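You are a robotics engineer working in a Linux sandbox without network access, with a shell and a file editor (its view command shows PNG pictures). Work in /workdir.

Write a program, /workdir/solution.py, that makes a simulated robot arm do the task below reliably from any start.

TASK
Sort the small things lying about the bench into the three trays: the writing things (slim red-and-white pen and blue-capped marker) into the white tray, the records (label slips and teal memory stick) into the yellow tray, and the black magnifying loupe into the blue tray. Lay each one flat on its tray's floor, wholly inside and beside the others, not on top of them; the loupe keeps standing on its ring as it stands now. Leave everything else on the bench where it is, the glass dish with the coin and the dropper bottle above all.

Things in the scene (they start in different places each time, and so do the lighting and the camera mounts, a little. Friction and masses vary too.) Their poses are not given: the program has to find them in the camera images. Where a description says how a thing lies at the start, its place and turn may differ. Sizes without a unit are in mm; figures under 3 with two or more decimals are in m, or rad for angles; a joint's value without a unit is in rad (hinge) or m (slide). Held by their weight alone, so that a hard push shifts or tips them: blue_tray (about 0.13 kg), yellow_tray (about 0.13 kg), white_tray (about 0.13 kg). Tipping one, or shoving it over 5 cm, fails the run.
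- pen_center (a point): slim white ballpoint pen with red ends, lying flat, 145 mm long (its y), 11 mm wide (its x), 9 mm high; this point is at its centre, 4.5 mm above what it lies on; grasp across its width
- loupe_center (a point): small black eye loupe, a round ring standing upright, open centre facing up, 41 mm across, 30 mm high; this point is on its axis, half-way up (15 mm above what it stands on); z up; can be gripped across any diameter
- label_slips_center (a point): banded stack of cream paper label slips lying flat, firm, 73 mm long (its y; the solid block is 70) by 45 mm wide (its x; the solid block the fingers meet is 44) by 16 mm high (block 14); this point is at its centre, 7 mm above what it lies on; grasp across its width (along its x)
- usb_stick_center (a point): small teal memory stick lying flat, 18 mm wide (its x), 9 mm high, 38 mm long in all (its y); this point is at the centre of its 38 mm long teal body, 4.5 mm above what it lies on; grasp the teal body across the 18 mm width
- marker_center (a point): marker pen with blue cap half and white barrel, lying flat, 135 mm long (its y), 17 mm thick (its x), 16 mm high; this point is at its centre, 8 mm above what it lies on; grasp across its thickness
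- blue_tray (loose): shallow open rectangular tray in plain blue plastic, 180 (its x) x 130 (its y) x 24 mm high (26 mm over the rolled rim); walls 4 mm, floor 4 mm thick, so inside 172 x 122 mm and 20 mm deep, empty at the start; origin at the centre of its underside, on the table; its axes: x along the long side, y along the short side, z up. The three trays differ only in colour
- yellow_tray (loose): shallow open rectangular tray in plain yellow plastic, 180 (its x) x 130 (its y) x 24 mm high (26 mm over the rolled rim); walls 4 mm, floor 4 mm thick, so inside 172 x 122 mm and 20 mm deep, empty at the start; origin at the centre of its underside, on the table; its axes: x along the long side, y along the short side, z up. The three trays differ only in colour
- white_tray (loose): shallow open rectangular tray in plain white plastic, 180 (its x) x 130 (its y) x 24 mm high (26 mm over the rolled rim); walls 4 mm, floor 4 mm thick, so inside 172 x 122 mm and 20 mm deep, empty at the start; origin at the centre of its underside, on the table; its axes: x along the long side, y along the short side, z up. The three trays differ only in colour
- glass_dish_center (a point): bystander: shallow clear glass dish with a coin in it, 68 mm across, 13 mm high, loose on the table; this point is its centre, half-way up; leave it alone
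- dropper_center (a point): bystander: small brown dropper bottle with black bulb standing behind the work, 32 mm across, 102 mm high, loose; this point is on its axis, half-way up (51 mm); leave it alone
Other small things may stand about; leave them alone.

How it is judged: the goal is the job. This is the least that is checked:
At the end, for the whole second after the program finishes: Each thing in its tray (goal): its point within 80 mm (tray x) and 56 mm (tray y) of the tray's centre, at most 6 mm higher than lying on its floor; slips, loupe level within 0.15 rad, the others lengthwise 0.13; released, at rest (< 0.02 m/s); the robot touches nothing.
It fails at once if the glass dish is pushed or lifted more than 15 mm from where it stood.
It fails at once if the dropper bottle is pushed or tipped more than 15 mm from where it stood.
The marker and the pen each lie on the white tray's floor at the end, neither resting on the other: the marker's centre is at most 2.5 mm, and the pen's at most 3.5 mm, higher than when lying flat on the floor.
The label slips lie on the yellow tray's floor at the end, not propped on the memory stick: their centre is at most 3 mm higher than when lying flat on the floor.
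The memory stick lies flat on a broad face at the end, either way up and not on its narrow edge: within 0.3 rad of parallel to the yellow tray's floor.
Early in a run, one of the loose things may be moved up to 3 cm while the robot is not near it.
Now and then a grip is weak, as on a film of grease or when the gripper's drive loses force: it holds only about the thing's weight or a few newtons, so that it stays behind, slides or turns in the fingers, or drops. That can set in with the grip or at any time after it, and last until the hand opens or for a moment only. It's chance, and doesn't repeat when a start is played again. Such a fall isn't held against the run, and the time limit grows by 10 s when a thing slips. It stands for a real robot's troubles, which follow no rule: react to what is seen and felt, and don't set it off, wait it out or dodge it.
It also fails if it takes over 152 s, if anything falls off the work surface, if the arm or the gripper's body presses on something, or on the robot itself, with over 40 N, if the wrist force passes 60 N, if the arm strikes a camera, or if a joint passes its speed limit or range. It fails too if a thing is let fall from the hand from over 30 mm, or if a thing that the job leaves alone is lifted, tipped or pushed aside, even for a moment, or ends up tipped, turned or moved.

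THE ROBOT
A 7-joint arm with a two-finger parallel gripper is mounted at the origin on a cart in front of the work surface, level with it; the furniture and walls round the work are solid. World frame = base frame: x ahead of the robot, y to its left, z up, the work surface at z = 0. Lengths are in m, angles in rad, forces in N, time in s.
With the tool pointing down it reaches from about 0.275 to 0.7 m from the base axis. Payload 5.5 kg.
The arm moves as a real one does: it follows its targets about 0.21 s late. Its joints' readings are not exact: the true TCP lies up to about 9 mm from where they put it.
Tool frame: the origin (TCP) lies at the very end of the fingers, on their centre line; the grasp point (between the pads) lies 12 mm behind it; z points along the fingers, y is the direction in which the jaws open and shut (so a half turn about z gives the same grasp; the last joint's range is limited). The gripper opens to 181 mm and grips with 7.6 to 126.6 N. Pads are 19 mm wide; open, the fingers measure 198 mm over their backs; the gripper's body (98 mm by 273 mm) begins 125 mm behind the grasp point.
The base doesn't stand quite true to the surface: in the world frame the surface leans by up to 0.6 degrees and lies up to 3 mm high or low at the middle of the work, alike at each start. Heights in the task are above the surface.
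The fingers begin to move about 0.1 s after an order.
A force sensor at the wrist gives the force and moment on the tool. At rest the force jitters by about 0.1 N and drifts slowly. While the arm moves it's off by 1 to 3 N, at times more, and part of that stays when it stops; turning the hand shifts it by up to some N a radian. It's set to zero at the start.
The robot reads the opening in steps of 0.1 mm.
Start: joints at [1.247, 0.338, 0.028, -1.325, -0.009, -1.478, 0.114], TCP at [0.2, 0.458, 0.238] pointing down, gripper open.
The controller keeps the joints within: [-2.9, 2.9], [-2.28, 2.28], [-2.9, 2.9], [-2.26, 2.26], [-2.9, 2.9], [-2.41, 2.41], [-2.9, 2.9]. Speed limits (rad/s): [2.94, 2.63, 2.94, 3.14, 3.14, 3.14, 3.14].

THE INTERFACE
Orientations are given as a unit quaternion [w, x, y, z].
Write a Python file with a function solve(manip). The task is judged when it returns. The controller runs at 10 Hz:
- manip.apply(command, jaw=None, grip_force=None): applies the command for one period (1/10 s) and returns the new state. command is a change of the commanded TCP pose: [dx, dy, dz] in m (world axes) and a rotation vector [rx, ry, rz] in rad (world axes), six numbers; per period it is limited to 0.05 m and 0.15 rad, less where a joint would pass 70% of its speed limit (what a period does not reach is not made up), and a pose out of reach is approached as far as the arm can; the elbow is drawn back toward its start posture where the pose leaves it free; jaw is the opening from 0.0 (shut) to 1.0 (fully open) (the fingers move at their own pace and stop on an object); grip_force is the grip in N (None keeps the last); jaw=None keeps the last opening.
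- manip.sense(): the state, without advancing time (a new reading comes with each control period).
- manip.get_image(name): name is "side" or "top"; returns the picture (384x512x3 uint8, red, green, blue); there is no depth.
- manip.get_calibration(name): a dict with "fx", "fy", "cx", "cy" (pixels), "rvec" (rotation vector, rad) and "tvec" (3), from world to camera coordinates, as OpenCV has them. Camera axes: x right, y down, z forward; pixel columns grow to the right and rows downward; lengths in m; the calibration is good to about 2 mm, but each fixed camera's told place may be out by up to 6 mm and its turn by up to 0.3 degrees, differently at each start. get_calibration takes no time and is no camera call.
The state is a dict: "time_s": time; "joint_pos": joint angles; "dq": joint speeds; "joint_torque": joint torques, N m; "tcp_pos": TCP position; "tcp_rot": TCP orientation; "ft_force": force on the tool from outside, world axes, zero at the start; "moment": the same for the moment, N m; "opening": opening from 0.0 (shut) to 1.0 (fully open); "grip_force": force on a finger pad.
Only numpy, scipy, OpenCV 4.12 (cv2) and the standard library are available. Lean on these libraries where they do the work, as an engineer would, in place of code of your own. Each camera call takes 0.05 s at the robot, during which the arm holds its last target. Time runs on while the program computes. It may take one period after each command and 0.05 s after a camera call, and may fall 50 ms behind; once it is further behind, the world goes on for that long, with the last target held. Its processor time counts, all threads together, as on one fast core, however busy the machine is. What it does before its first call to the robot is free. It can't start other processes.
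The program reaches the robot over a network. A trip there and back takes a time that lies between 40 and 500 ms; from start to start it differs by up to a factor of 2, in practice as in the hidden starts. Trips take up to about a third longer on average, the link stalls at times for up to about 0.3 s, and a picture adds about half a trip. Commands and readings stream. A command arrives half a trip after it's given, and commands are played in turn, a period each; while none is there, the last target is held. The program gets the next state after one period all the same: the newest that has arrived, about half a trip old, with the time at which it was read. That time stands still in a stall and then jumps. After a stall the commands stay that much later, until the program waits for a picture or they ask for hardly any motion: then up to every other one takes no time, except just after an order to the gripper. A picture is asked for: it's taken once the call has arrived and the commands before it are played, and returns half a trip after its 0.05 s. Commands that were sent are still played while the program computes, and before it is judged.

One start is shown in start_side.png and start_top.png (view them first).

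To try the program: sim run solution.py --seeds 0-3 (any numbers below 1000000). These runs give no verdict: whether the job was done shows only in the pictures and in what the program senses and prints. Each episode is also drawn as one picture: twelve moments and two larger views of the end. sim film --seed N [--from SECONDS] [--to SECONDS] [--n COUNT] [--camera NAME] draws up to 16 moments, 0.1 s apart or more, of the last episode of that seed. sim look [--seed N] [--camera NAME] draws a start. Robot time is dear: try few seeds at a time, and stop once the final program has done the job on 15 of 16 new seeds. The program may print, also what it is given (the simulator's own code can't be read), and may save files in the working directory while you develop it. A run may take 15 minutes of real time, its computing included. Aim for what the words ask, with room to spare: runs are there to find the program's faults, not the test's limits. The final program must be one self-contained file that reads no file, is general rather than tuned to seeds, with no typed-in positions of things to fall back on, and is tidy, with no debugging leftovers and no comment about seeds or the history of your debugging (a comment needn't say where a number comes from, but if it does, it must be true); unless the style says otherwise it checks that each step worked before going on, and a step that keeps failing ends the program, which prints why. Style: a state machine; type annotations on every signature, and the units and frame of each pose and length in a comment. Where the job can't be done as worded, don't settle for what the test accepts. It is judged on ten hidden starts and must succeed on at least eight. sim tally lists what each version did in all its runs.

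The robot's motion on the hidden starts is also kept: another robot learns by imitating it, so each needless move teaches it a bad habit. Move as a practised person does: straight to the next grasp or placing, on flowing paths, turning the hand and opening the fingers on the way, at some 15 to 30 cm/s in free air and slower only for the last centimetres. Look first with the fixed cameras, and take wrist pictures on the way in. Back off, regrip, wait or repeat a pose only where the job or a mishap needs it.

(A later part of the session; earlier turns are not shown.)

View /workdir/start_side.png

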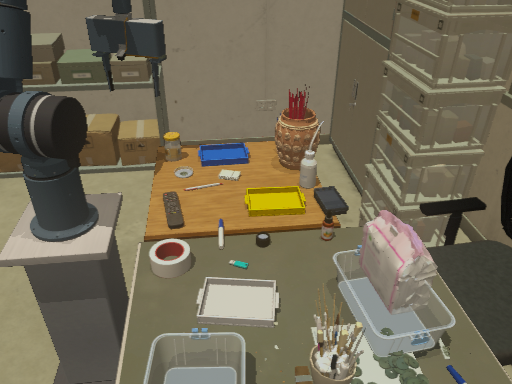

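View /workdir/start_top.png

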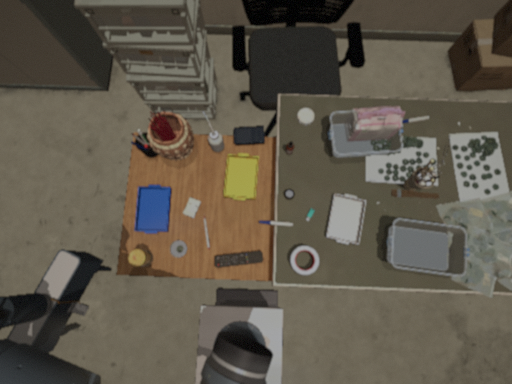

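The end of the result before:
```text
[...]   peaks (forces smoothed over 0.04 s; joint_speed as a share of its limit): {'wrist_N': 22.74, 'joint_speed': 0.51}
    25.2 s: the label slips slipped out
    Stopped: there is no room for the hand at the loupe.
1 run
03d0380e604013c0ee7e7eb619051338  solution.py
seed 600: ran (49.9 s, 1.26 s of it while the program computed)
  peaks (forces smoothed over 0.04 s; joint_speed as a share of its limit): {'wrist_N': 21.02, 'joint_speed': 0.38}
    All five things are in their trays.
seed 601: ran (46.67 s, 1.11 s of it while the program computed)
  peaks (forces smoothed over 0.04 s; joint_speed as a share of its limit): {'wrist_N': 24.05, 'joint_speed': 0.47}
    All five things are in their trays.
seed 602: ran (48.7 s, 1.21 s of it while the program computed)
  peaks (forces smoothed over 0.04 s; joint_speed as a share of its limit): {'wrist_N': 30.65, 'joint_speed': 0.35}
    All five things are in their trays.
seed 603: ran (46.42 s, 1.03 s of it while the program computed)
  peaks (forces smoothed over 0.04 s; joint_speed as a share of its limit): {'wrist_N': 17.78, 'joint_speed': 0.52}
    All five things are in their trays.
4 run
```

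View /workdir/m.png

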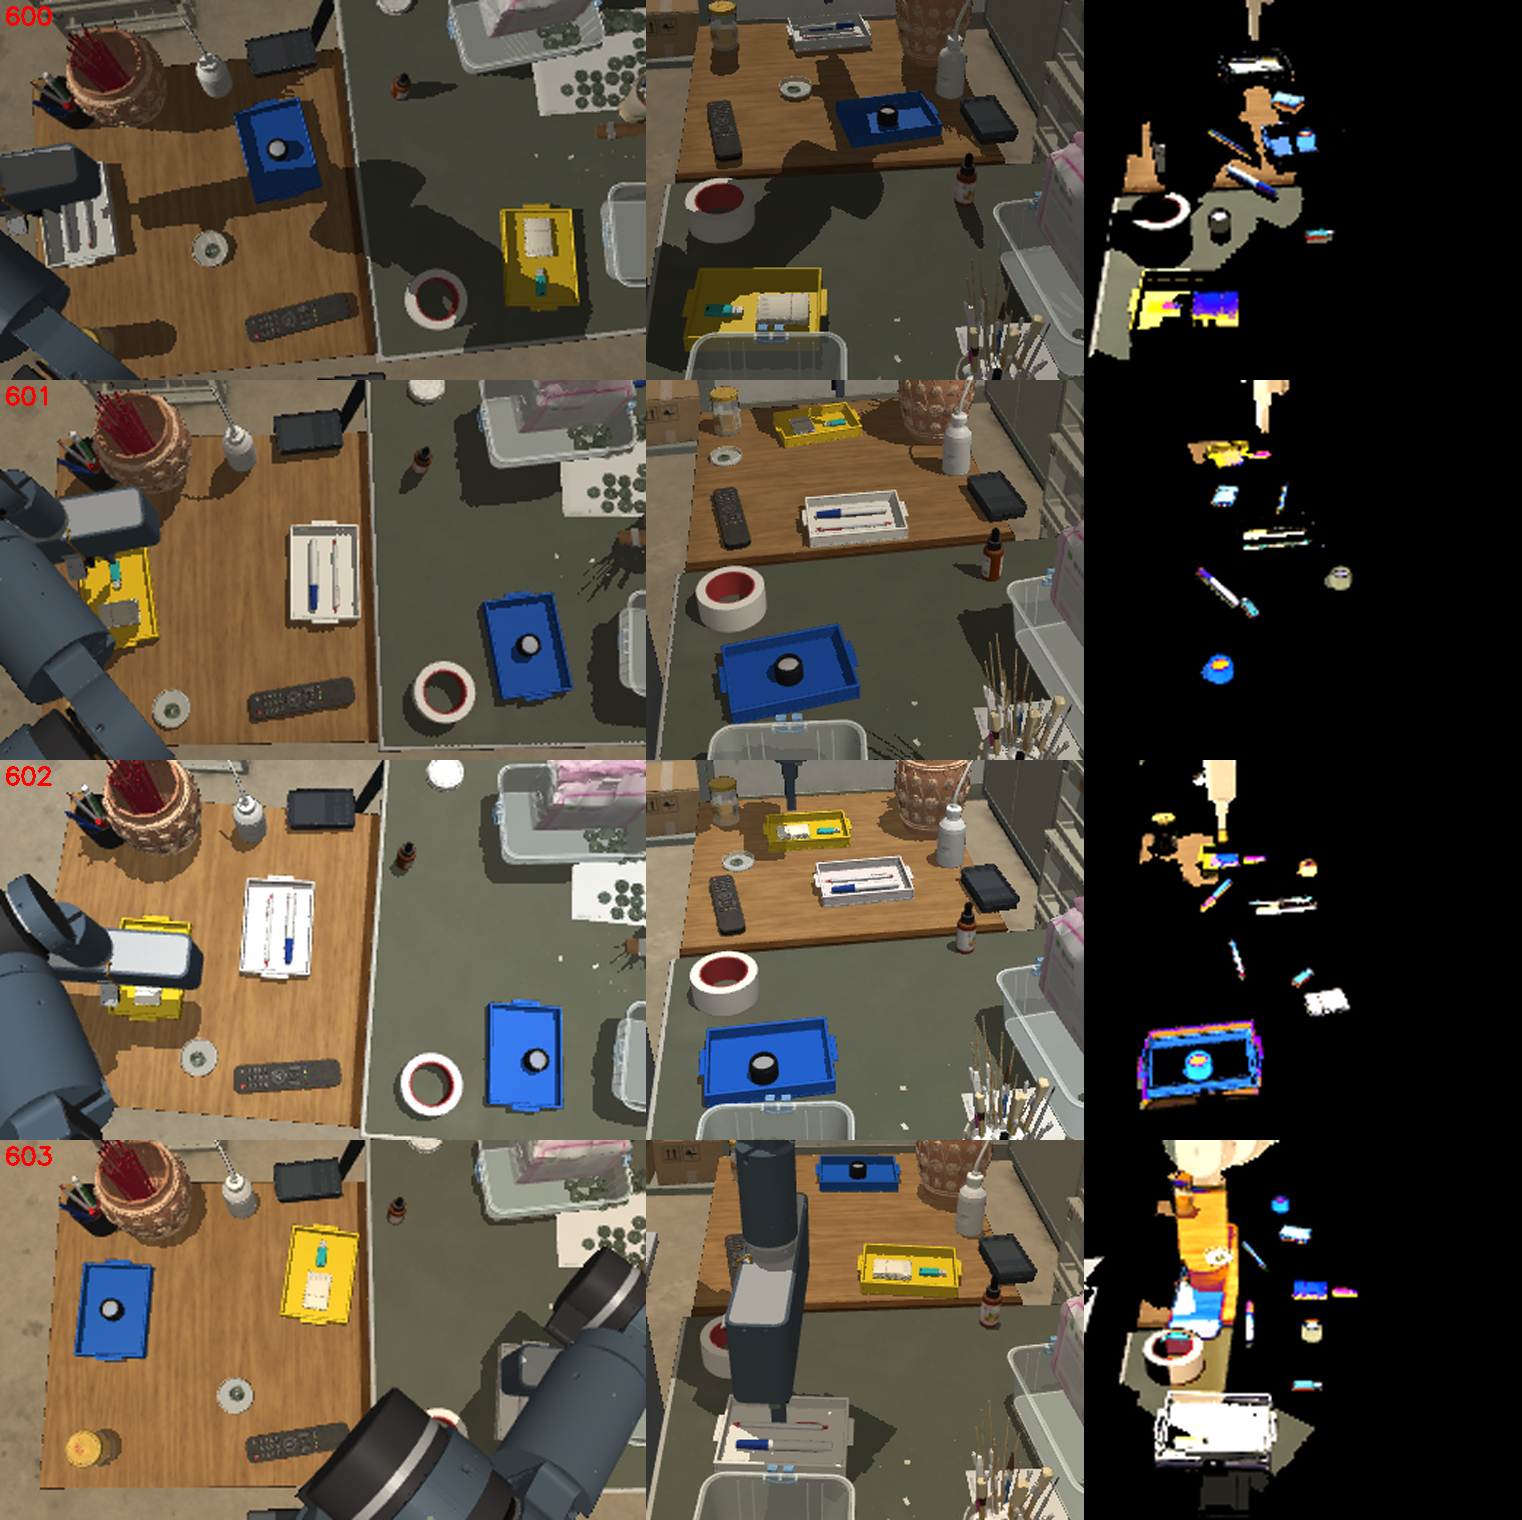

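```bash
cd /workdir; md5sum solution.py; cat run.py; ls data | head -50; grep -n "^def \|^class \|    def " solution.py
```

```bash
cd /workdir; sim film --seed 602 --camera top --from 0 --to 30 --n 16
```

```text
03d0380e604013c0ee7e7eb619051338  solution.py
import sys,subprocess,re,os,glob
from u import *
src=open('solution.py').read()
hook=sys.argv[2] if len(sys.argv)>2 else ''
open('dev.py','w').write(src+open('src/dev.py').read().replace('#HOOK',hook))
for sd in sys.argv[1].split(','):
    o=subprocess.run(f'sim run dev.py --seeds {sd}',shell=True,capture_output=True,text=True);print('\n'.join(l for l in (o.stdout+o.stderr).split('\n') if l and not re.search('FILE|printed|^1 run',l)))
    os.rename(open('data/order.txt').read().split()[-1],f'data/run{sd}.pkl')
    for e in loadall(f'data/run{sd}.pkl'):
        if e[0]=='txt' and re.search(os.environ.get('G','.'),e[1]):print('   ',e[1])
lin.pkl
log.pkl
order.txt
probe.pkl
run0.pkl
run1.pkl
run10.pkl
run105.pkl
run106.pkl
run11.pkl
run12.pkl
run13.pkl
run14.pkl
run14x.pkl
run2.pkl
run203.pkl
run211.pkl
run259.pkl
run3.pkl
run305.pkl
run306.pkl
run4.pkl
run404.pkl
run5.pkl
run500.pkl
run5x.pkl
run5y.pkl
run7.pkl
run8.pkl
run9.pkl
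s0.pkl
s1.pkl
s10.pkl
s105.pkl
s106.pkl
s11.pkl
s12.pkl
s13.pkl
s14.pkl
s15.pkl
s2.pkl
s200.pkl
s201.pkl
s202.pkl
s203.pkl
s204.pkl
s205.pkl
s206.pkl
s207.pkl
s208.pkl
39:def ramp(value: Array, zero: float, one: float) -> Array:
44:def wrap(angle: float, period: float = 2 * np.pi) -> float:
49:def turn(yaw: float) -> Array:
55:def hand_rotation(pose: Array) -> Rotation:
60:def box(x: tuple[float, float], y: tuple[float, float], z: tuple[float, float]) -> Array:
65:def slab(x0: float, x1: float, width: float, z1: float, z0: float = 0.0) -> Array:
70:def drum(radius: float, z0: float, z1: float) -> Array:
76:def swath(points: Array, radius: float) -> Array:
81:def rod(x0: float, x1: float, width: float, height: float) -> Array:
91:class Model:
99:    def at(self, place: Array) -> list[Part]:
105:    def colours(self) -> list[str]:
109:    def solids(self, place: Array) -> list[Array]:
113:    def distance(self, place: Array, points: Array) -> Array:
122:def tray_model(name: str, colour: str) -> Model:
173:def arm_frames(joints: Array) -> tuple[Array, Array, Array]:
184:def arm_jacobian(joints: Array) -> Array:
190:def joints_for(pose: Array) -> Array:
204:def finger_solids(gap: float, length: float) -> list[Array]:
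215:def robot_solids(joints: Array, gap: float) -> list[Array]:
225:class Camera:
228:    def __init__(self, name: str, calibration: dict[str, Any]) -> None:
236:    def correct(self, error: Array) -> None:
241:    def project(self, points: Array) -> Array:
246:    def lift(self, pixels: Array, z: float) -> Array:
251:    def gradient(self, point: Array) -> Array:
256:class Survey:
269:    def __init__(self, cameras: dict[str, Camera]) -> None:
280:    def update(self, residual: Array, rows: Array, noise: Array) -> bool:
293:    def distrust_height(self) -> None:
297:    def bench_row(self, point: Array) -> Array:
303:    def bench_z(self, point: Array) -> float:
307:    def arm_rows(self, joints: Array) -> Array:
313:    def arm_error(self, joints: Array) -> Array:
317:    def spread(self, row: Array) -> float:
321:    def place(self, model: Model) -> Array:
326:    def put(self, model: Model, place: Array) -> None:
335:    def tray_distance(self, point: Array) -> float:
339:    def sight(self, camera: Camera, point: Array, point_rows: Array, pixel: Array, noise: Array) -> bool:
345:    def sight_thing(self, model: Model, match: "Match") -> bool:
369:class Match:
378:def disc(diameter: int) -> Array:
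383:def fill_hull(canvas: Array, pixels: Array, value: int) -> None:
389:def woodiness(rgb: Array) -> Array:
394:class Picture:
397:    def __init__(self, camera: Camera, image: Array, first: "Picture | None") -> None:
408:    def on_grid(self, image: Array, z: float) -> Array:
413:    def cover(self, solids: list[Array], margin: int) -> Array:
421:    def ground(self) -> Array:
427:    def bench(self) -> Array:
446:    def unlike(self, backdrop: Array) -> Array:
454:    def blue(self) -> Array:
458:    def yellow(self) -> Array:
463:    def teal(self) -> Array:
468:    def red(self) -> Array:
473:    def dark(self) -> Array:
477:    def bright(self) -> Array:
484:    def trim(self) -> Array:
489:    def pink(self) -> Array:
494:    def streak(self) -> Array:
501:    def pale(self) -> Array:
514:    def draw(self, parts: list[Part], colours: list[str], corner: Array, size: Array) -> Array:
524:    def window(self, parts: list[Part], margin: int) -> tuple[Array, Array]:
531:def crop(image: Array, corner: Array, size: Array) -> Array:
537:def surround(drawing: Array) -> Array:
542:def likeness(product: Array, seen_power: Array, drawn_power: Array) -> Array:
547:class Finder:
550:    def __init__(self, picture: Picture, model: Model, maps: list[Array], hidden: Array) -> None:
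555:    def all_yaws(self) -> Array:
560:    def scan(self, region: Array, z: float, yaws: Array, count: int) -> list[Array]:
589:    def fit(self, guess: Array, refine: bool = True) -> Match:
599:        def misfit(change: Array) -> float:
612:    def near(self, place: Array, radius: float, swing: float = 0.0) -> Match:
622:class Scene:
629:    def __init__(self, cameras: dict[str, Camera]) -> None:
637:    def add(self, name: str, image: Array, state: dict[str, Any]) -> None:
645:    def finder(self, name: str, model: Model) -> Finder:
655:    def colour_map(self, picture: Picture, colour: str, in_tray: bool) -> Array:
673:    def fix(self, model: Model, match: Match) -> None:
679:    def foreign(self, model: Model) -> Array:
690:    def search(self, model: Model, region: Array, least: float) -> bool:
718:    def within(self, nearest: float, farthest: float) -> Array:
724:    def find_all(self) -> list[Model]:
737:    def map_bystanders(self) -> None:
749:    def sight_fingers(self, name: str, state: dict[str, Any]) -> None:
757:        def fingers(length: float) -> list[Part]:
777:    def finger_map(picture: Picture, corner: Array, size: Array, solids: list[Array]) -> Array:
795:    def follow(self, model: Model) -> bool | None:
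830:    def relocate(self, model: Model, name: str) -> bool:
840:    def forget(self, model: Model) -> None:
845:    def find_from_side(self, model: Model, patches: list[Array]) -> bool:
855:    def find_along(self, model: Model, trail: Array, radius: float) -> bool:
862:    def room(self, points: Array, model: Model, tray: Model | None) -> Array:
876:    def tray_of(self, model: Model) -> Model | None:
881:    def has_strayed(self, model: Model) -> bool:
892:    def is_sorted(self, model: Model) -> bool:
923:class Grip:
932:    def hand_pose(self, place: Array) -> Array:
937:    def release_gap(self) -> float:
942:def footprint(model: Model) -> Array:
950:def finger_prints(grip: Grip, gap: float) -> Array:
957:def shortfall(value: Array, wanted: float) -> Array:
962:def smooth_path(poses: list[Array]) -> Array:
974:class Planner:
977:    def __init__(self, scene: Scene) -> None:
980:    def headroom(self, poses: Array) -> Array:
996:    def pose_costs(self, poses: list[Array]) -> tuple[Array, Array]:
1010:    def grips(self, model: Model) -> list[tuple[Grip, float]]:
1031:    def spots(self, model: Model, grips: list[Grip]) -> tuple[list[Array], Array]:
1040:    def next_thing(self, things: list[Model], hand: Array) -> Model:
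1045:        def effort(order: tuple[Model, ...]) -> float:
1052:    def grasp(self, model: Model, hand: Array) -> tuple[Grip, Array]:
1068:    def laying(self, model: Model, grip: Grip, hand: Array, shunned: list[Array]) -> tuple[Array, Array]:
1079:    def lookouts(self, hand: Array, trail: Array) -> list[Array]:
1086:        def cost(pose: Array) -> float:
1093:    def path(self, start: Array, end: Array) -> Array:
1119:class Hand:
1122:    def __init__(self, manip: Any) -> None:
1133:    def gap(self) -> float:
1138:    def z(self) -> float:
1143:    def is_up(self) -> bool:
1147:    def is_over(self, pose: Array) -> bool:
1152:    def push(self) -> float:
1156:    def step(self, pose: Array, gap: float | None = None) -> None:
1169:    def step_z(self, z: float, gap: float | None = None) -> None:
1173:    def descent(self, path: Array, creep_z: float, creep: float, gap: float | None = None) -> Iterator[bool]:
1190:    def settling(self, within: float) -> Iterator[bool]:
1201:class State(Enum):
1218:class Sorter:
1226:    def __init__(self, manip: Any) -> None:
1245:    def run(self) -> None:
1256:    def is_certain(self, model: Model) -> bool:
1261:    def holding(self) -> bool:
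1265:    def report(self, trouble: str, state: State) -> State:
1272:    def look(self, *names: str) -> None:
1279:    def surface_row(self, joints: Array, point: Array) -> Array:
1283:    def aim(self) -> tuple[Array, Array]:
1290:    def plan_laying(self) -> None:
1294:    def rise(self, z: float) -> None:
1301:    def find_from_above(self, trail: Array) -> bool:
1311:    def keep_track(self, models: list[Model]) -> list[Model]:
1322:    def first_look(self) -> State:
1331:    def choose(self) -> State:
1351:    def approach(self) -> State:
1363:    def reach(self) -> State:
1390:    def close(self) -> State:
1412:    def carry(self) -> State:
1424:    def lay(self) -> State:
1447:    def halt(self) -> State:
1458:    def balk(self) -> State:
1470:    def release(self) -> State:
1485:    def recover(self) -> State:
1499:    def inspect(self) -> State:
1509:def solve(manip: Any) -> None:
```

```text
picture: /workdir/pics/part_0_602.png
```

View /workdir/pics/part_0_602.png

```bash
cd /workdir; sed -n 620,920p solution.py; sed -n 1110,1520p solution.py
```

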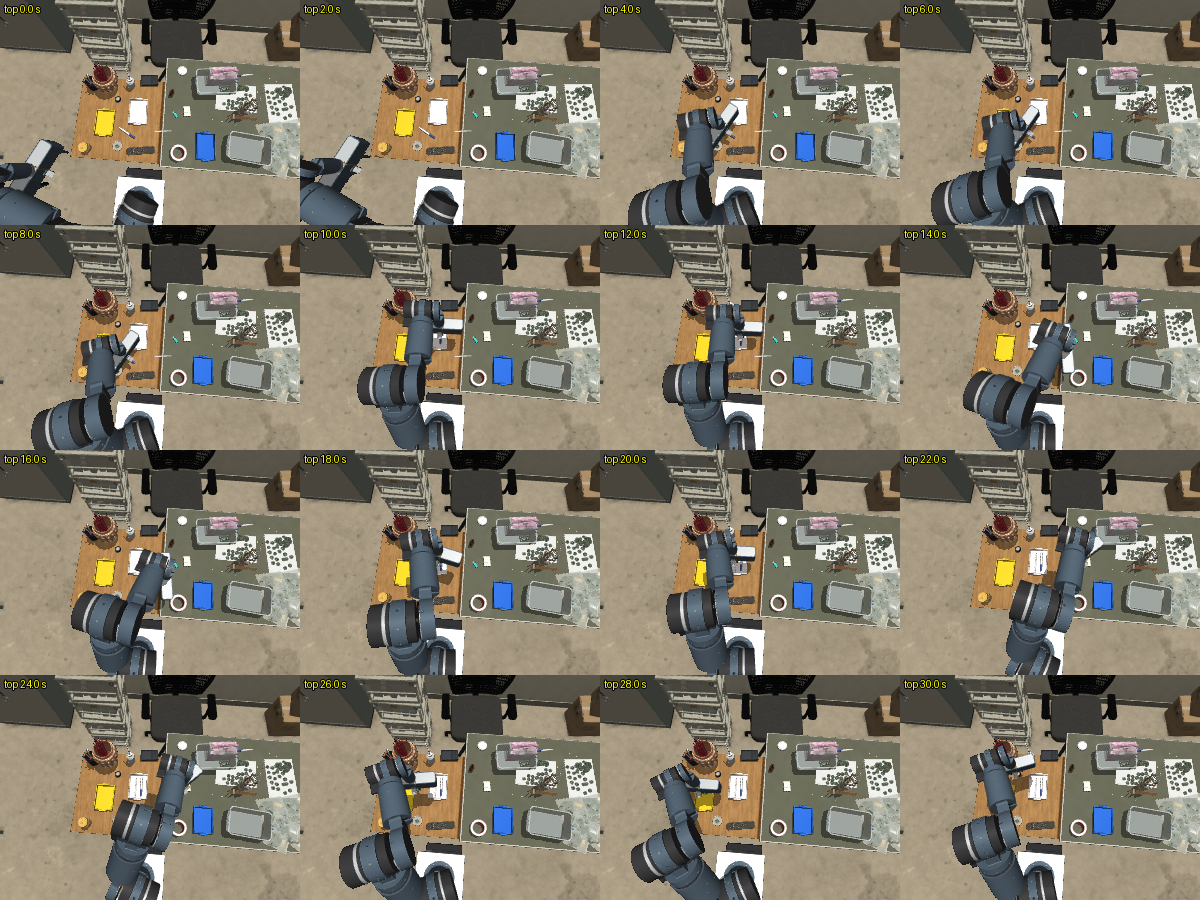

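```text
# ---------------------------------------------------------------- reading the scene

class Scene:
    """Keeps the survey up to date from pictures."""

    FOUND = 0.62  # least score of a believable match
    SWEEP = 0.89  # no part of the hand gets farther from the base axis (m)
    PICTURE_AGE = 0.13  # how much older a picture is than the state that follows it (s)

    def __init__(self, cameras: dict[str, Camera]) -> None:
        self.survey = Survey(cameras)
        self.latest: dict[str, Picture] = {}
        self.fixed_in: dict[Model, tuple[Picture, Array]] = {}  # side picture and `foreign` mask when located
        self.static: dict[str, Array] = {}  # each camera's pixels that showed no tray or thing to sort at first
        self.fixtures = np.zeros((384, 512), bool)  # top camera pixels that show bystanders
        self.free = np.ones(GRID.shape[:2])  # distance to the nearest bystander on GRID (m)

    def add(self, name: str, image: Array, state: dict[str, Any]) -> None:
        """Take in a camera's image and the robot's state just after it."""
        first = self.latest[name].first if name in self.latest else None
        picture = self.latest[name] = Picture(self.survey.cameras[name], image, first)
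        joints = state["joint_pos"] - self.PICTURE_AGE * state["dq"]
        error = self.survey.arm_error(joints)
        picture.robot = picture.cover([solid + error for solid in robot_solids(joints, state["opening"] * JAW_SPAN)], 1)

    def finder(self, name: str, model: Model) -> Finder:
        """A finder on the latest picture that leaves out what the other known things cover."""
        survey, picture = self.survey, self.latest[name]
        in_tray = survey.rest.get(model, 0.0) > 0
        others = [other for other in survey.yaw if other is not model and not (in_tray and other in TRAYS)]
        hidden = picture.cover([solid for other in others for solid in other.solids(survey.place(other))], 1 + in_tray)
        if name == "top":
            hidden |= self.fixtures
        return Finder(picture, model, [self.colour_map(picture, colour, in_tray) for colour in model.colours], hidden)

    def colour_map(self, picture: Picture, colour: str, in_tray: bool) -> Array:
        """A picture's map of a colour without the fixed background and, if asked, without the trays."""
        if colour == "barrel":  # white or blue, as the marker's label may face any way
            return np.minimum(sum(self.colour_map(picture, name, in_tray) for name in ("pale", "blue")), 1)
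        shown = getattr(picture, colour)
        if self.static:
            shown = np.maximum(shown - getattr(picture.first, colour) * self.static[picture.camera.name], 0)
        for tray in TRAYS if in_tray else ():
            place = self.survey.place(tray)
            if colour in tray.colours:
                floor, mouth = [picture.cover([slab(-0.082, 0.082, 0.114, z, z) @ turn(place[3]).T + place[:3]], 0)
                                for z in (TRAY_FLOOR, tray.size[2])]
                streaks = np.maximum(picture.streak - cv2.dilate(picture.first.streak, disc(3)), 0)
                shown = np.where(picture.cover(tray.solids(place), 1), streaks * floor * mouth, shown)
            elif colour == "red" and tray is WHITE_TRAY:
                shown = np.where(picture.cover(tray.solids(place), 0), picture.pink, shown)
        return shown

    def fix(self, model: Model, match: Match) -> None:
        """Take a thing to be where it was matched."""
        self.survey.put(model, match.place)
        self.survey.sight_thing(model, match)
        self.fixed_in[model] = self.latest["side"], self.foreign(model)

    def foreign(self, model: Model) -> Array:
        """Side camera pixels that show the other small things, or a tray in front of this one."""
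        survey, picture = self.survey, self.latest["side"]
        place = survey.place(model)
        nearer = place[:3] + 0.035 * (picture.camera.position - place[:3])  # some 5 cm toward the camera
        others = [other for other in survey.yaw if other in GOALS and other is not model]
        if model in GOALS:
            others += [tray for tray in TRAYS
                       if tray.distance(survey.place(tray), nearer) < tray.distance(survey.place(tray), place)]
        return picture.cover([solid for other in others for solid in other.solids(survey.place(other))], 2)

    def search(self, model: Model, region: Array, least: float) -> bool:
        """Find a thing anywhere in a region (top camera pixel mask) with at least this score."""
        top, side = self.finder("top", model), self.finder("side", model)
        rest, finds = self.survey.rest.get(model, 0.0), []
        for place in top.scan(region, rest, top.all_yaws(), 4):
            above = top.fit(place)
            in_range = above.place[1] > GRID_Y[0] and np.linalg.norm(above.place[:2]) < self.SWEEP
            if above.score < least or above.seen < 0.6 or not in_range:
                continue
            aside = side.near(above.place, 0.03)
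            by_a_wall = rest > 0 and self.survey.tray_distance(above.place) < 0.06
            if model in GOALS and aside.score < 0.4 and aside.seen > 0.8 and not by_a_wall:
                continue  # the side camera plainly contradicts it
            merit = above.score
            if model not in (VASE, BOTTLE):  # those two are modelled only as seen from above
                merit += 0.5 * aside.score
            if model in LOOKALIKES:
                merit -= 0.5 * self.finder("top", LOOKALIKES[model]).fit(above.place).score
            finds.append((merit, above, aside))
        if not finds:
            return False
        _, above, aside = max(finds, key=lambda find: find[0])
        self.fix(model, above)
        # A tray that is partly behind a clear bin matches well enough, but in the wrong place.
        if model not in TALL and aside.score > (0.93 if model in TRAYS else self.FOUND) and aside.seen > 0.6:
            self.survey.sight_thing(model, aside)
        return True

    def within(self, nearest: float, farthest: float) -> Array:
        """Top camera pixels of the bench that lie this far (m) from the base axis."""
        x, y, _ = np.moveaxis(self.latest["top"].first.ground, -1, 0)
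        reach = np.hypot(x, y)
        return (reach > nearest) & (reach < farthest) & (x > GRID_X[0]) & (y > GRID_Y[0]) & (y < GRID_Y[-1])

    def find_all(self) -> list[Model]:
        """Find everything in the first pictures; returns what the job needs and lacks."""
        near, far = self.within(0.28, 0.77), self.within(0.7, 0.92)
        for model in MODELS:
            found = self.search(model, far, 0.5) if model in TALL else self.search(model, near, self.FOUND)
            if not found and model in TRAYS:
                return [model]
            if not found and model in (PEN, MARKER):  # from above, they vanish along the bench's white seam
                strips = [box((0.3, 0.72), (y, y + 0.15), (0.0, 0.0)) for y in np.arange(-0.45, 0.4, 0.15)]
                self.find_from_side(model, strips)
        self.map_bystanders()
        return [model for model in GOALS if model not in self.survey.yaw]

    def map_bystanders(self) -> None:
        """Map whatever is neither bench, tray nor a thing to be sorted."""
        picture = self.latest["top"]
        known = [solid for model in self.survey.yaw if model not in TALL
                 for solid in model.solids(self.survey.place(model))]
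        self.static = {name: ~view.cover(known, 2) for name, view in self.latest.items()}
        seam = cv2.morphologyEx(picture.bench[..., 1], cv2.MORPH_GRADIENT, disc(5))
        odd = np.uint8((picture.unlike(picture.bench) > 2 + 0.17 * picture.g + 0.7 * seam) & self.static["top"])
        self.fixtures = cv2.morphologyEx(odd, cv2.MORPH_OPEN, np.ones((3, 3))) > 0
        plan = picture.on_grid(np.float32(self.fixtures), 0.012)
        self.free = cv2.distanceTransform(np.uint8(plan < 0.5), cv2.DIST_L2, 5) * GRID_STEP

    def sight_fingers(self, name: str, state: dict[str, Any]) -> None:
        """Measure where the empty fingers are in the latest picture."""
        picture, survey = self.latest[name], self.survey
        camera, gap = picture.camera, state["opening"] * JAW_SPAN
        joints = state["joint_pos"] - self.PICTURE_AGE * state["dq"]
        origins, _, rotation = arm_frames(joints)
        tcp = origins[-1] + survey.arm_error(joints)

        def fingers(length: float) -> list[Part]:
            return [("finger", solid @ rotation.T + tcp) for solid in finger_solids(gap, length)]

        reach = 7  # how far from the expected spot to look (pixels)
        corner, size = picture.window(fingers(0.05), 2 * reach)
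        seen = self.finger_map(picture, corner, size, [points for _, points in fingers(0.13)])
        weight = cv2.dilate(surround(picture.draw(fingers(0.035), ["finger"], corner, size)), disc(3))
        drawing = picture.draw(fingers(0.13), ["finger"], corner, size)[0]
        seen, weight, drawing = [cv2.resize(m, None, fx=4, fy=4) for m in (seen, weight, drawing)]
        inner = np.s_[4 * reach:-4 * reach, 4 * reach:-4 * reach]
        scores = likeness(cv2.matchTemplate(seen, (weight * drawing)[inner], cv2.TM_CCORR),
                          cv2.matchTemplate(seen * seen, weight[inner], cv2.TM_CCORR),
                          (weight * drawing * drawing).sum())
        _, score, _, peak = cv2.minMaxLoc(scores)
        if score > 0.75:
            pixel = camera.project(tcp) + np.array(peak) / 4 - reach
            spread = np.array((1.0, 1.0) if name == "top" else (0.35, 0.6)) + 5 * max(0.0, 0.9 - score)  # pixels
            survey.sight(camera, tcp, survey.arm_rows(joints), pixel, np.diag(spread ** 2))

    @staticmethod
    def finger_map(picture: Picture, corner: Array, size: Array, solids: list[Array]) -> Array:
        """How much of each pixel of a window is finger; the fingers lie about `solids` (m, world)."""
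        rgb = crop(picture.rgb, corner, size)
        nearby = picture.rgb[picture.cover(solids, 3)]
        slate = nearby[np.argsort(np.linalg.norm(nearby - (40, 48, 56), axis=1))[:len(nearby) // 5]]
        colour = np.median(slate, axis=0)
        if picture is picture.first:
            behind, changed = cv2.morphologyEx(rgb, cv2.MORPH_CLOSE, disc(11)), 1.0
        else:
            before = crop(picture.first.rgb, corner, size) + 1e-3
            light = cv2.morphologyEx(rgb[..., 1] / before[..., 1], cv2.MORPH_CLOSE, disc(15))
            behind = before * np.clip(light, 0.42, 1.0)[..., None]
            changed = ramp(crop(picture.unlike(picture.first.rgb), corner, size), 2, 6)
        shade = np.clip(rgb @ colour / (colour @ colour), 0.3, 1.1)
        from_finger = np.linalg.norm(rgb - shade[..., None] * colour, axis=2)
        from_behind = np.linalg.norm(rgb - behind, axis=2)
        return np.float32(ramp(from_behind / (from_behind + from_finger + 1), 0.15, 0.85) * changed)

    def follow(self, model: Model) -> bool | None:
        """Track a thing's edges into the latest side picture: True if found, False if gone, None if unclear."""
        now, (then, foreign), place = self.latest["side"], self.fixed_in[model], self.survey.place(model)
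        reach = 12  # pixels
        shape = now.cover(model.solids(place), 1)
        shown = shape & ~(now.robot | then.robot | foreign | self.foreign(model))
        if shown.sum() < 0.3 * shape.sum():
            return None
        corner, size = now.window(model.at(place), reach + 2)
        weight = crop(np.float32(shown), corner + reach, size - 2 * reach)[..., None]
        product, new_power, old_power = 0.0, 0.0, 0.0
        for order in ((1, 0), (0, 1)):
            old, new = [np.tanh(cv2.Sobel(np.log(crop(picture.rgb, corner, size) + 20), -1, *order))
                        for picture in (then, now)]
            old = old[reach:-reach, reach:-reach] * weight
            product += cv2.matchTemplate(new, old, cv2.TM_CCORR)
            new_power += cv2.matchTemplate(np.square(new).sum(axis=2), weight, cv2.TM_CCORR)
            old_power += np.vdot(old, old)
        scores = likeness(product, new_power, old_power)
        in_place, best = scores[reach, reach], scores.max()
        if in_place > max(0.85 * best, 0.3):
            return True
        if best < max(0.55, in_place + 0.2):
            return False if in_place < 0.2 else None
        peak = cv2.minMaxLoc(cv2.resize(scores, None, fx=5, fy=5, interpolation=cv2.INTER_CUBIC))[3]
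        centre = place[:3] + UP * model.size[2] / 2
        pixel = now.camera.project(centre) + (np.array(peak) - 2) / 5 - reach
        moved = np.r_[now.camera.lift(pixel, centre[2])[:2], place[2:]]
        if model in GOALS:  # its colours must have moved with its edges
            finder = self.finder("side", model)
            if finder.fit(moved, refine=False).score < finder.fit(place, refine=False).score:
                return None
        self.fix(model, Match(now.camera, moved, pixel, score=1.0, seen=1.0))
        return True

    def relocate(self, model: Model, name: str) -> bool:
        """Find a thing that may have moved a little in one camera's latest picture."""
        swing = 0.0 if not model.symmetry else 0.13 if model in TRAYS else 0.39
        place = self.survey.place(model)
        match = self.finder(name, model).near(place, 0.045, swing)
        found = match.score > self.FOUND and match.seen > (0.85 if name == "top" else 0.5)
        if found and (name == "top" or np.linalg.norm(match.place[:2] - place[:2]) > 0.005):
            self.fix(model, match)
        return found

    def forget(self, model: Model) -> None:
        """Take a thing to be lost: it could be anywhere, even in a tray."""
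        self.survey.yaw.pop(model, None)
        self.survey.rest[model] = TRAY_FLOOR

    def find_from_side(self, model: Model, patches: list[Array]) -> bool:
        """Find a thing on one of these level patches (m, world) with the side camera alone."""
        finder = self.finder("side", model)
        matches = [finder.fit(place) for patch in patches
                   for place in finder.scan(finder.picture.cover([patch], 0), patch[0, 2], finder.all_yaws(), 1)]
        matches = [match for match in matches if match.score > 0.7 and match.seen > 0.8]
        if matches:
            self.fix(model, max(matches, key=lambda match: match.score))
        return bool(matches)

    def find_along(self, model: Model, trail: Array, radius: float) -> bool:
        """Find a lost thing within `radius` (m) of a trail (m, world); things match less well in the trays."""
        picture = self.latest["top"]
        region = picture.cover([swath(trail, radius)], 0) & self.within(0.27, 0.8)
        trays = picture.cover([tray.solids(self.survey.place(tray))[0] for tray in TRAYS], 0)
        return self.search(model, region, self.FOUND) or self.search(model, region & trays, 0.55)

    def room(self, points: Array, model: Model, tray: Model | None) -> Array:
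< truncated lines 244-405 >
...ide its tray
    DONE = auto()
    FAILED = auto()


class Sorter:
    """The state machine. Each state's method does one step, checks it and names the next state."""

    TRIES = 5  # grasps of one thing
    DEADLINE = 140.0  # no new grasp is begun after this (s)
    SETTLED = 12.0  # until then, things may be moved at any moment (s)
    TOUCH, BLOCKED = 2.0, 9.0  # rise in force (N) that is a touch when slow, and at any speed

    def __init__(self, manip: Any) -> None:
        self.manip = manip
        self.scene = Scene({name: Camera(name, manip.get_calibration(name)) for name in ("top", "side")})
        self.survey = self.scene.survey
        self.planner = Planner(self.scene)
        self.hand = Hand(manip)
        self.todo = list(GOALS)
        self.confirmed: set[Model] = set()  # found at their known places since the last release
        self.wedged: set[Model] = set()  # no grasp fits these
        self.tries = dict.fromkeys(GOALS, 0)
        self.trouble = ""  # what last went wrong
        self.thing = self.todo[0]
        self.grip = Grip(0.0, 0.0, 0.0)
        self.target = np.zeros(5)  # true hand pose aimed for, TCP level with the thing's underside
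        self.spot = np.zeros(4)  # place in the tray that the thing is taken to
        self.bad_spots: list[Array] = []  # places where it would not go down
        self.held_z = 0.0  # read TCP height at the grasp, less the tray floor if on one (m)
        self.held_row = np.zeros_like(self.survey.mean)  # see surface_row, at the grasp

    def run(self) -> None:
        """Step through the states until the job is done or has failed."""
        steps = {State.SURVEY: self.first_look, State.CHOOSE: self.choose, State.APPROACH: self.approach,
                 State.REACH: self.reach, State.CLOSE: self.close, State.CARRY: self.carry, State.LAY: self.lay,
                 State.HALT: self.halt, State.BALK: self.balk, State.RELEASE: self.release,
                 State.RECOVER: self.recover, State.INSPECT: self.inspect}
        state = State.SURVEY
        while state in steps:
            state = steps[state]()
        print("All five things are in their trays." if state is State.DONE else f"Stopped: {self.trouble}.")

    def is_certain(self, model: Model) -> bool:
        """Whether the hand may go down on a thing or into a tray without another look."""
        return model in self.confirmed and self.hand.state["time_s"] > self.SETTLED

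    @property
    def holding(self) -> bool:
        """Whether the thing still keeps the jaws apart."""
        return self.hand.gap > self.grip.width - 0.004

    def report(self, trouble: str, state: State) -> State:
        """Note what went wrong, and pass on the state that deals with it."""
        self.trouble = trouble
        if state is not State.FAILED:
            print(f"{self.hand.state['time_s']:.1f} s: {trouble}")
        return state

    def look(self, *names: str) -> None:
        """Take a picture with each of these cameras."""
        for name in names:
            image = self.manip.get_image(name)
            self.hand.state = self.manip.sense()
            self.scene.add(name, image, self.hand.state)

    def surface_row(self, joints: Array, point: Array) -> Array:
        """How the read TCP height on the bench at a point (m, world) depends on the survey's state."""
        return self.survey.bench_row(point) - self.survey.arm_rows(joints)[2]

    def aim(self) -> tuple[Array, Array]:
        """The hand pose to command for the target's x and y, and surface_row there."""
        joints = joints_for(self.target)
        pose = self.target.copy()
        pose[:3] -= self.survey.arm_error(joints)
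        return pose, self.surface_row(joints, self.target)

    def plan_laying(self) -> None:
        """Aim for the best spot in its tray for the thing in the hand."""
        self.spot, self.target = self.planner.laying(self.thing, self.grip, self.hand.pose, self.bad_spots)

    def rise(self, z: float) -> None:
        """Go straight up to a TCP height (m), if below it."""
        start = self.hand.pose
        if start[2] < z - 0.01:
            for pose in smooth_path([start, np.r_[start[:2], z, start[3:]]]):
                self.hand.step(pose)

    def find_from_above(self, trail: Array) -> bool:
        """Move out of the top camera's view and look for the thing lost along a trail (m, world)."""
        for radius, aside in zip((0.2, 0.5), self.planner.lookouts(self.hand.pose, trail)):
            for pose in self.planner.path(self.hand.pose, aside):
                self.hand.step(pose)
            self.look("side", "top")
            if self.scene.find_along(self.thing, trail, radius):
                return True
        return False

    def keep_track(self, models: list[Model]) -> list[Model]:
        """Confirm or follow these things in the latest side picture; returns those that have vanished."""
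        verdicts = {model: self.scene.follow(model) for model in models}
        gone = [model for model in models if verdicts[model] is False]
        if gone:
            self.look("top")
        for model in gone:
            verdicts[model] = self.scene.relocate(model, "top") or self.scene.relocate(model, "side")
        self.confirmed |= {model for model in models if verdicts[model]}
        return [model for model in gone if not verdicts[model]]

    def first_look(self) -> State:
        self.look("top", "side")
        missing = self.scene.find_all()
        if missing:
            return self.report("cannot find the " + ", ".join(model.name for model in missing), State.FAILED)
        for name in ("top", "side"):
            self.scene.sight_fingers(name, self.hand.state)
        return State.CHOOSE

    def choose(self) -> State:
        if not self.todo:
            return State.INSPECT
        free = [model for model in self.todo if model not in self.wedged]
        if not free:
            self.rise(TRAVEL_Z)
            return self.report(f"there is no room for the hand at the {self.todo[0].name}", State.FAILED)
        retry = self.thing in free and self.tries[self.thing] in (1, 2)
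        if not retry:
            self.thing = self.planner.next_thing(free, self.hand.pose)
        self.grip, self.target = self.planner.grasp(self.thing, self.hand.pose)
        if min(self.grip.slack, self.planner.headroom(self.target[None])[0]) < -0.004:
            self.wedged.add(self.thing)
            return State.CHOOSE
        self.tries[self.thing] += 1
        if self.tries[self.thing] > self.TRIES or self.hand.state["time_s"] > self.DEADLINE:
            self.rise(TRAVEL_Z)
            return self.report(f"no tries or time left for the {self.thing.name} ({self.trouble})", State.FAILED)
        return State.REACH if self.is_certain(self.thing) and self.grip.slack > 0.009 else State.APPROACH

    def approach(self) -> State:
        hand, (hover, _) = self.hand, self.aim()
        hover[2] = HOVER_Z
        for pose in self.planner.path(hand.pose, hover)[:-1]:
            hand.step(pose, self.grip.gap if hand.is_up else None)
        self.look("side")
        self.scene.sight_fingers("side", hand.state)
        if self.thing in self.keep_track([*TRAYS, *self.todo]):
            return self.report(f"the {self.thing.name} is not where it was", State.RECOVER)
        self.grip, self.target = self.planner.grasp(self.thing, hand.pose)
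        return State.REACH

    def reach(self) -> State:
        hand, survey, (end, row) = self.hand, self.survey, self.aim()
        base = survey.rest[self.thing] + PAD_WIDTH / 2 * abs(np.sin(self.grip.tilt))
        touch_z, doubt = row @ survey.mean + base, np.hypot(survey.spread(row), 0.0003)
        wanted, most = TIP_HEIGHT[self.thing]
        # The fingers feel for the surface only while its height is too uncertain for this thing.
        stop = wanted if wanted + 2.5 * doubt < most else -4 * doubt - 0.003
        stages = [(touch_z + max(2.5 * doubt + 0.0005, wanted - 0.001), touch_z + stop)]  # creep from, to (m)
        if self.grip.slack < 0.004:  # the fingers may meet a tray's rim
            rim_z = row @ survey.mean + WHITE_TRAY.size[2]
            stages.insert(0, (rim_z + 0.002, rim_z - 0.006))
        for creep_z, end_z in stages:
            end[2] = end_z
            descent = hand.descent(self.planner.path(hand.pose, end), creep_z, 0.002, self.grip.gap)
            for slow in itertools.chain(descent, hand.settling(0.0015)):
                if hand.is_over(end) and hand.push > (self.TOUCH if slow else self.BLOCKED):
                    z = hand.z
                    hand.step_z(z + wanted + 0.007)  # one long step frees the joints from their friction
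                    if z > touch_z + 0.007:
                        return self.report(f"the fingers met something by the {self.thing.name}", State.RECOVER)
                    if abs(z - touch_z) > 3 * doubt:
                        survey.distrust_height()
                    survey.update(np.array([z - touch_z]), row[None], np.eye(1) * 0.0003 ** 2)
                    hand.step_z(z + wanted)
                    return State.CLOSE
        return State.CLOSE

    def close(self) -> State:
        hand = self.hand
        hand.step(hand.pose, 0.0)
        self.look("side")
        self.keep_track([GOALS[self.thing]])
        for _ in range(15):
            before = hand.gap
            hand.step(hand.pose)
            gripping = hand.state["grip_force"] > 0.7 * GRIP_FORCE and hand.gap < self.grip.width + 0.003
            stopped = not hand.stalled and abs(hand.gap - before) < 0.0003 and hand.gap < self.grip.gap - 0.002
            if gripping or stopped:
                break
        if not 0.6 * self.grip.width < hand.gap < self.grip.width + 0.008:
            self.survey.distrust_height()
            return self.report(f"the jaws closed to {hand.gap * 1000:.0f} mm on the {self.thing.name}", State.RECOVER)
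        self.grip.width = hand.gap
        self.held_z = hand.z - self.survey.rest[self.thing]
        self.held_row = self.surface_row(hand.state["joint_pos"], self.target)
        self.bad_spots = []
        self.plan_laying()
        return State.LAY if self.is_certain(GOALS[self.thing]) else State.CARRY

    def carry(self) -> State:
        hand, (hover, _) = self.hand, self.aim()
        hover[2] = HOVER_Z + self.held_z
        for pose in self.planner.path(hand.pose, hover)[:-1]:
            hand.step(pose)
            if not self.holding:
                return State.HALT
        self.look("side")
        self.keep_track([GOALS[self.thing]])
        self.plan_laying()
        return State.LAY

    def lay(self) -> State:
        hand, survey, (end, row) = self.hand, self.survey, self.aim()
        row -= self.held_row
        touch_z, doubt = self.held_z + TRAY_FLOOR + row @ survey.mean, np.hypot(survey.spread(row), 0.0003)
        # A thing that reaches below the fingertips slides between them, which softens the touch.
        give = self.held_z - self.held_row @ survey.mean - 2 * survey.spread(self.held_row)  # m
        give = np.clip(give - PAD_WIDTH / 2 * abs(np.sin(self.grip.tilt)), 0.0, 0.003)
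        # The fingertips themselves stop short of the floor, so the force stays small if the link stalls.
        end[2] = touch_z - min(2.5 * doubt, give - 0.0013)
        creep_z = max(touch_z + 3 * doubt - give / 2, touch_z + 0.0005, end[2])
        descent = hand.descent(self.planner.path(hand.pose, end), creep_z, 0.003 + give)
        for slow in itertools.chain(descent, hand.settling(0.0007)):
            if not self.holding:
                return State.HALT
            if hand.is_over(end) and hand.push > (self.TOUCH if slow else self.BLOCKED):
                # A slightly early touch is on a neighbour, or else the thing has slid in the fingers.
                early = hand.z - touch_z
                if early > 0.013 or (early > 0.006 and not self.bad_spots):
                    return State.BALK
                survey.update(np.array([early]), row[None], np.eye(1) * 0.0012 ** 2)
                return State.RELEASE
        return State.RELEASE if hand.is_over(end) and hand.z < touch_z + 0.003 else State.BALK

    def halt(self) -> State:
        hand = self.hand
        z = np.clip(hand.z + 0.005, hand.pose[2], hand.pose[2] + 0.03)  # keep off a thing that has fallen
        for _ in range(3):
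            hand.step_z(z)
        if hand.gap < 0.004:
            return self.report(f"the {self.thing.name} slipped out", State.RECOVER)
        closing = hand.gap < self.grip.width - 0.001 or hand.stalled
        self.grip.width = hand.gap
        return State.HALT if closing else self.report(f"the {self.thing.name} shifted in the fingers", State.LAY)

    def balk(self) -> State:
        tray = GOALS[self.thing]
        self.tries[self.thing] += 1
        self.bad_spots.append(self.spot)
        self.hand.step_z(self.hand.z + 0.010)
        self.rise(HOVER_Z)
        self.look("side")
        self.keep_track([tray])
        self.plan_laying()
        return self.report(f"the {self.thing.name} does not go down into the {tray.name}",
                           State.LAY if self.tries[self.thing] <= self.TRIES else State.FAILED)

    def release(self) -> State:
        hand = self.hand
        hand.step_z(hand.z + 0.004, self.grip.release_gap)  # take the load off the tray
        self.survey.put(self.thing, self.spot)
        self.todo.remove(self.thing)
        self.confirmed = {GOALS[self.thing]}
        if self.todo:
            self.look("side")
            self.keep_track([*(tray for tray in TRAYS if tray is not GOALS[self.thing]), *self.todo])
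        for _ in range(20):
            if hand.gap > self.grip.width + 0.003:
                return State.CHOOSE
            hand.step(hand.pose)
        return self.report("the jaws do not open", State.FAILED)

    def recover(self) -> State:
        hand, scene, thing = self.hand, self.scene, self.thing
        trail = np.array([self.survey.place(thing)[:3], hand.state["tcp_pos"] * [1, 1, 0]])  # m, world
        scene.forget(thing)
        hand.step(hand.pose, self.grip.gap)
        self.rise(TRAVEL_Z)
        self.look("side")
        if not (scene.find_from_side(thing, [swath(trail[0], 0.045)]) or self.find_from_above(trail)):
            return self.report(f"cannot find the {thing.name} again ({self.trouble})", State.FAILED)
        self.confirmed.add(thing)
        if scene.is_sorted(thing):
            self.todo.remove(thing)
        return State.CHOOSE

    def inspect(self) -> State:
        self.rise(TRAVEL_Z)
        self.look("side", "top")
        for model in GOALS:
            if self.scene.has_strayed(model):
                self.todo.append(model)
                return self.report(f"the {model.name} is not in its tray", State.CHOOSE)
        return State.DONE


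def solve(manip: Any) -> None:
    """Sort the things on the bench into their trays."""
    cv2.setNumThreads(1)
    Sorter(manip).run()
```

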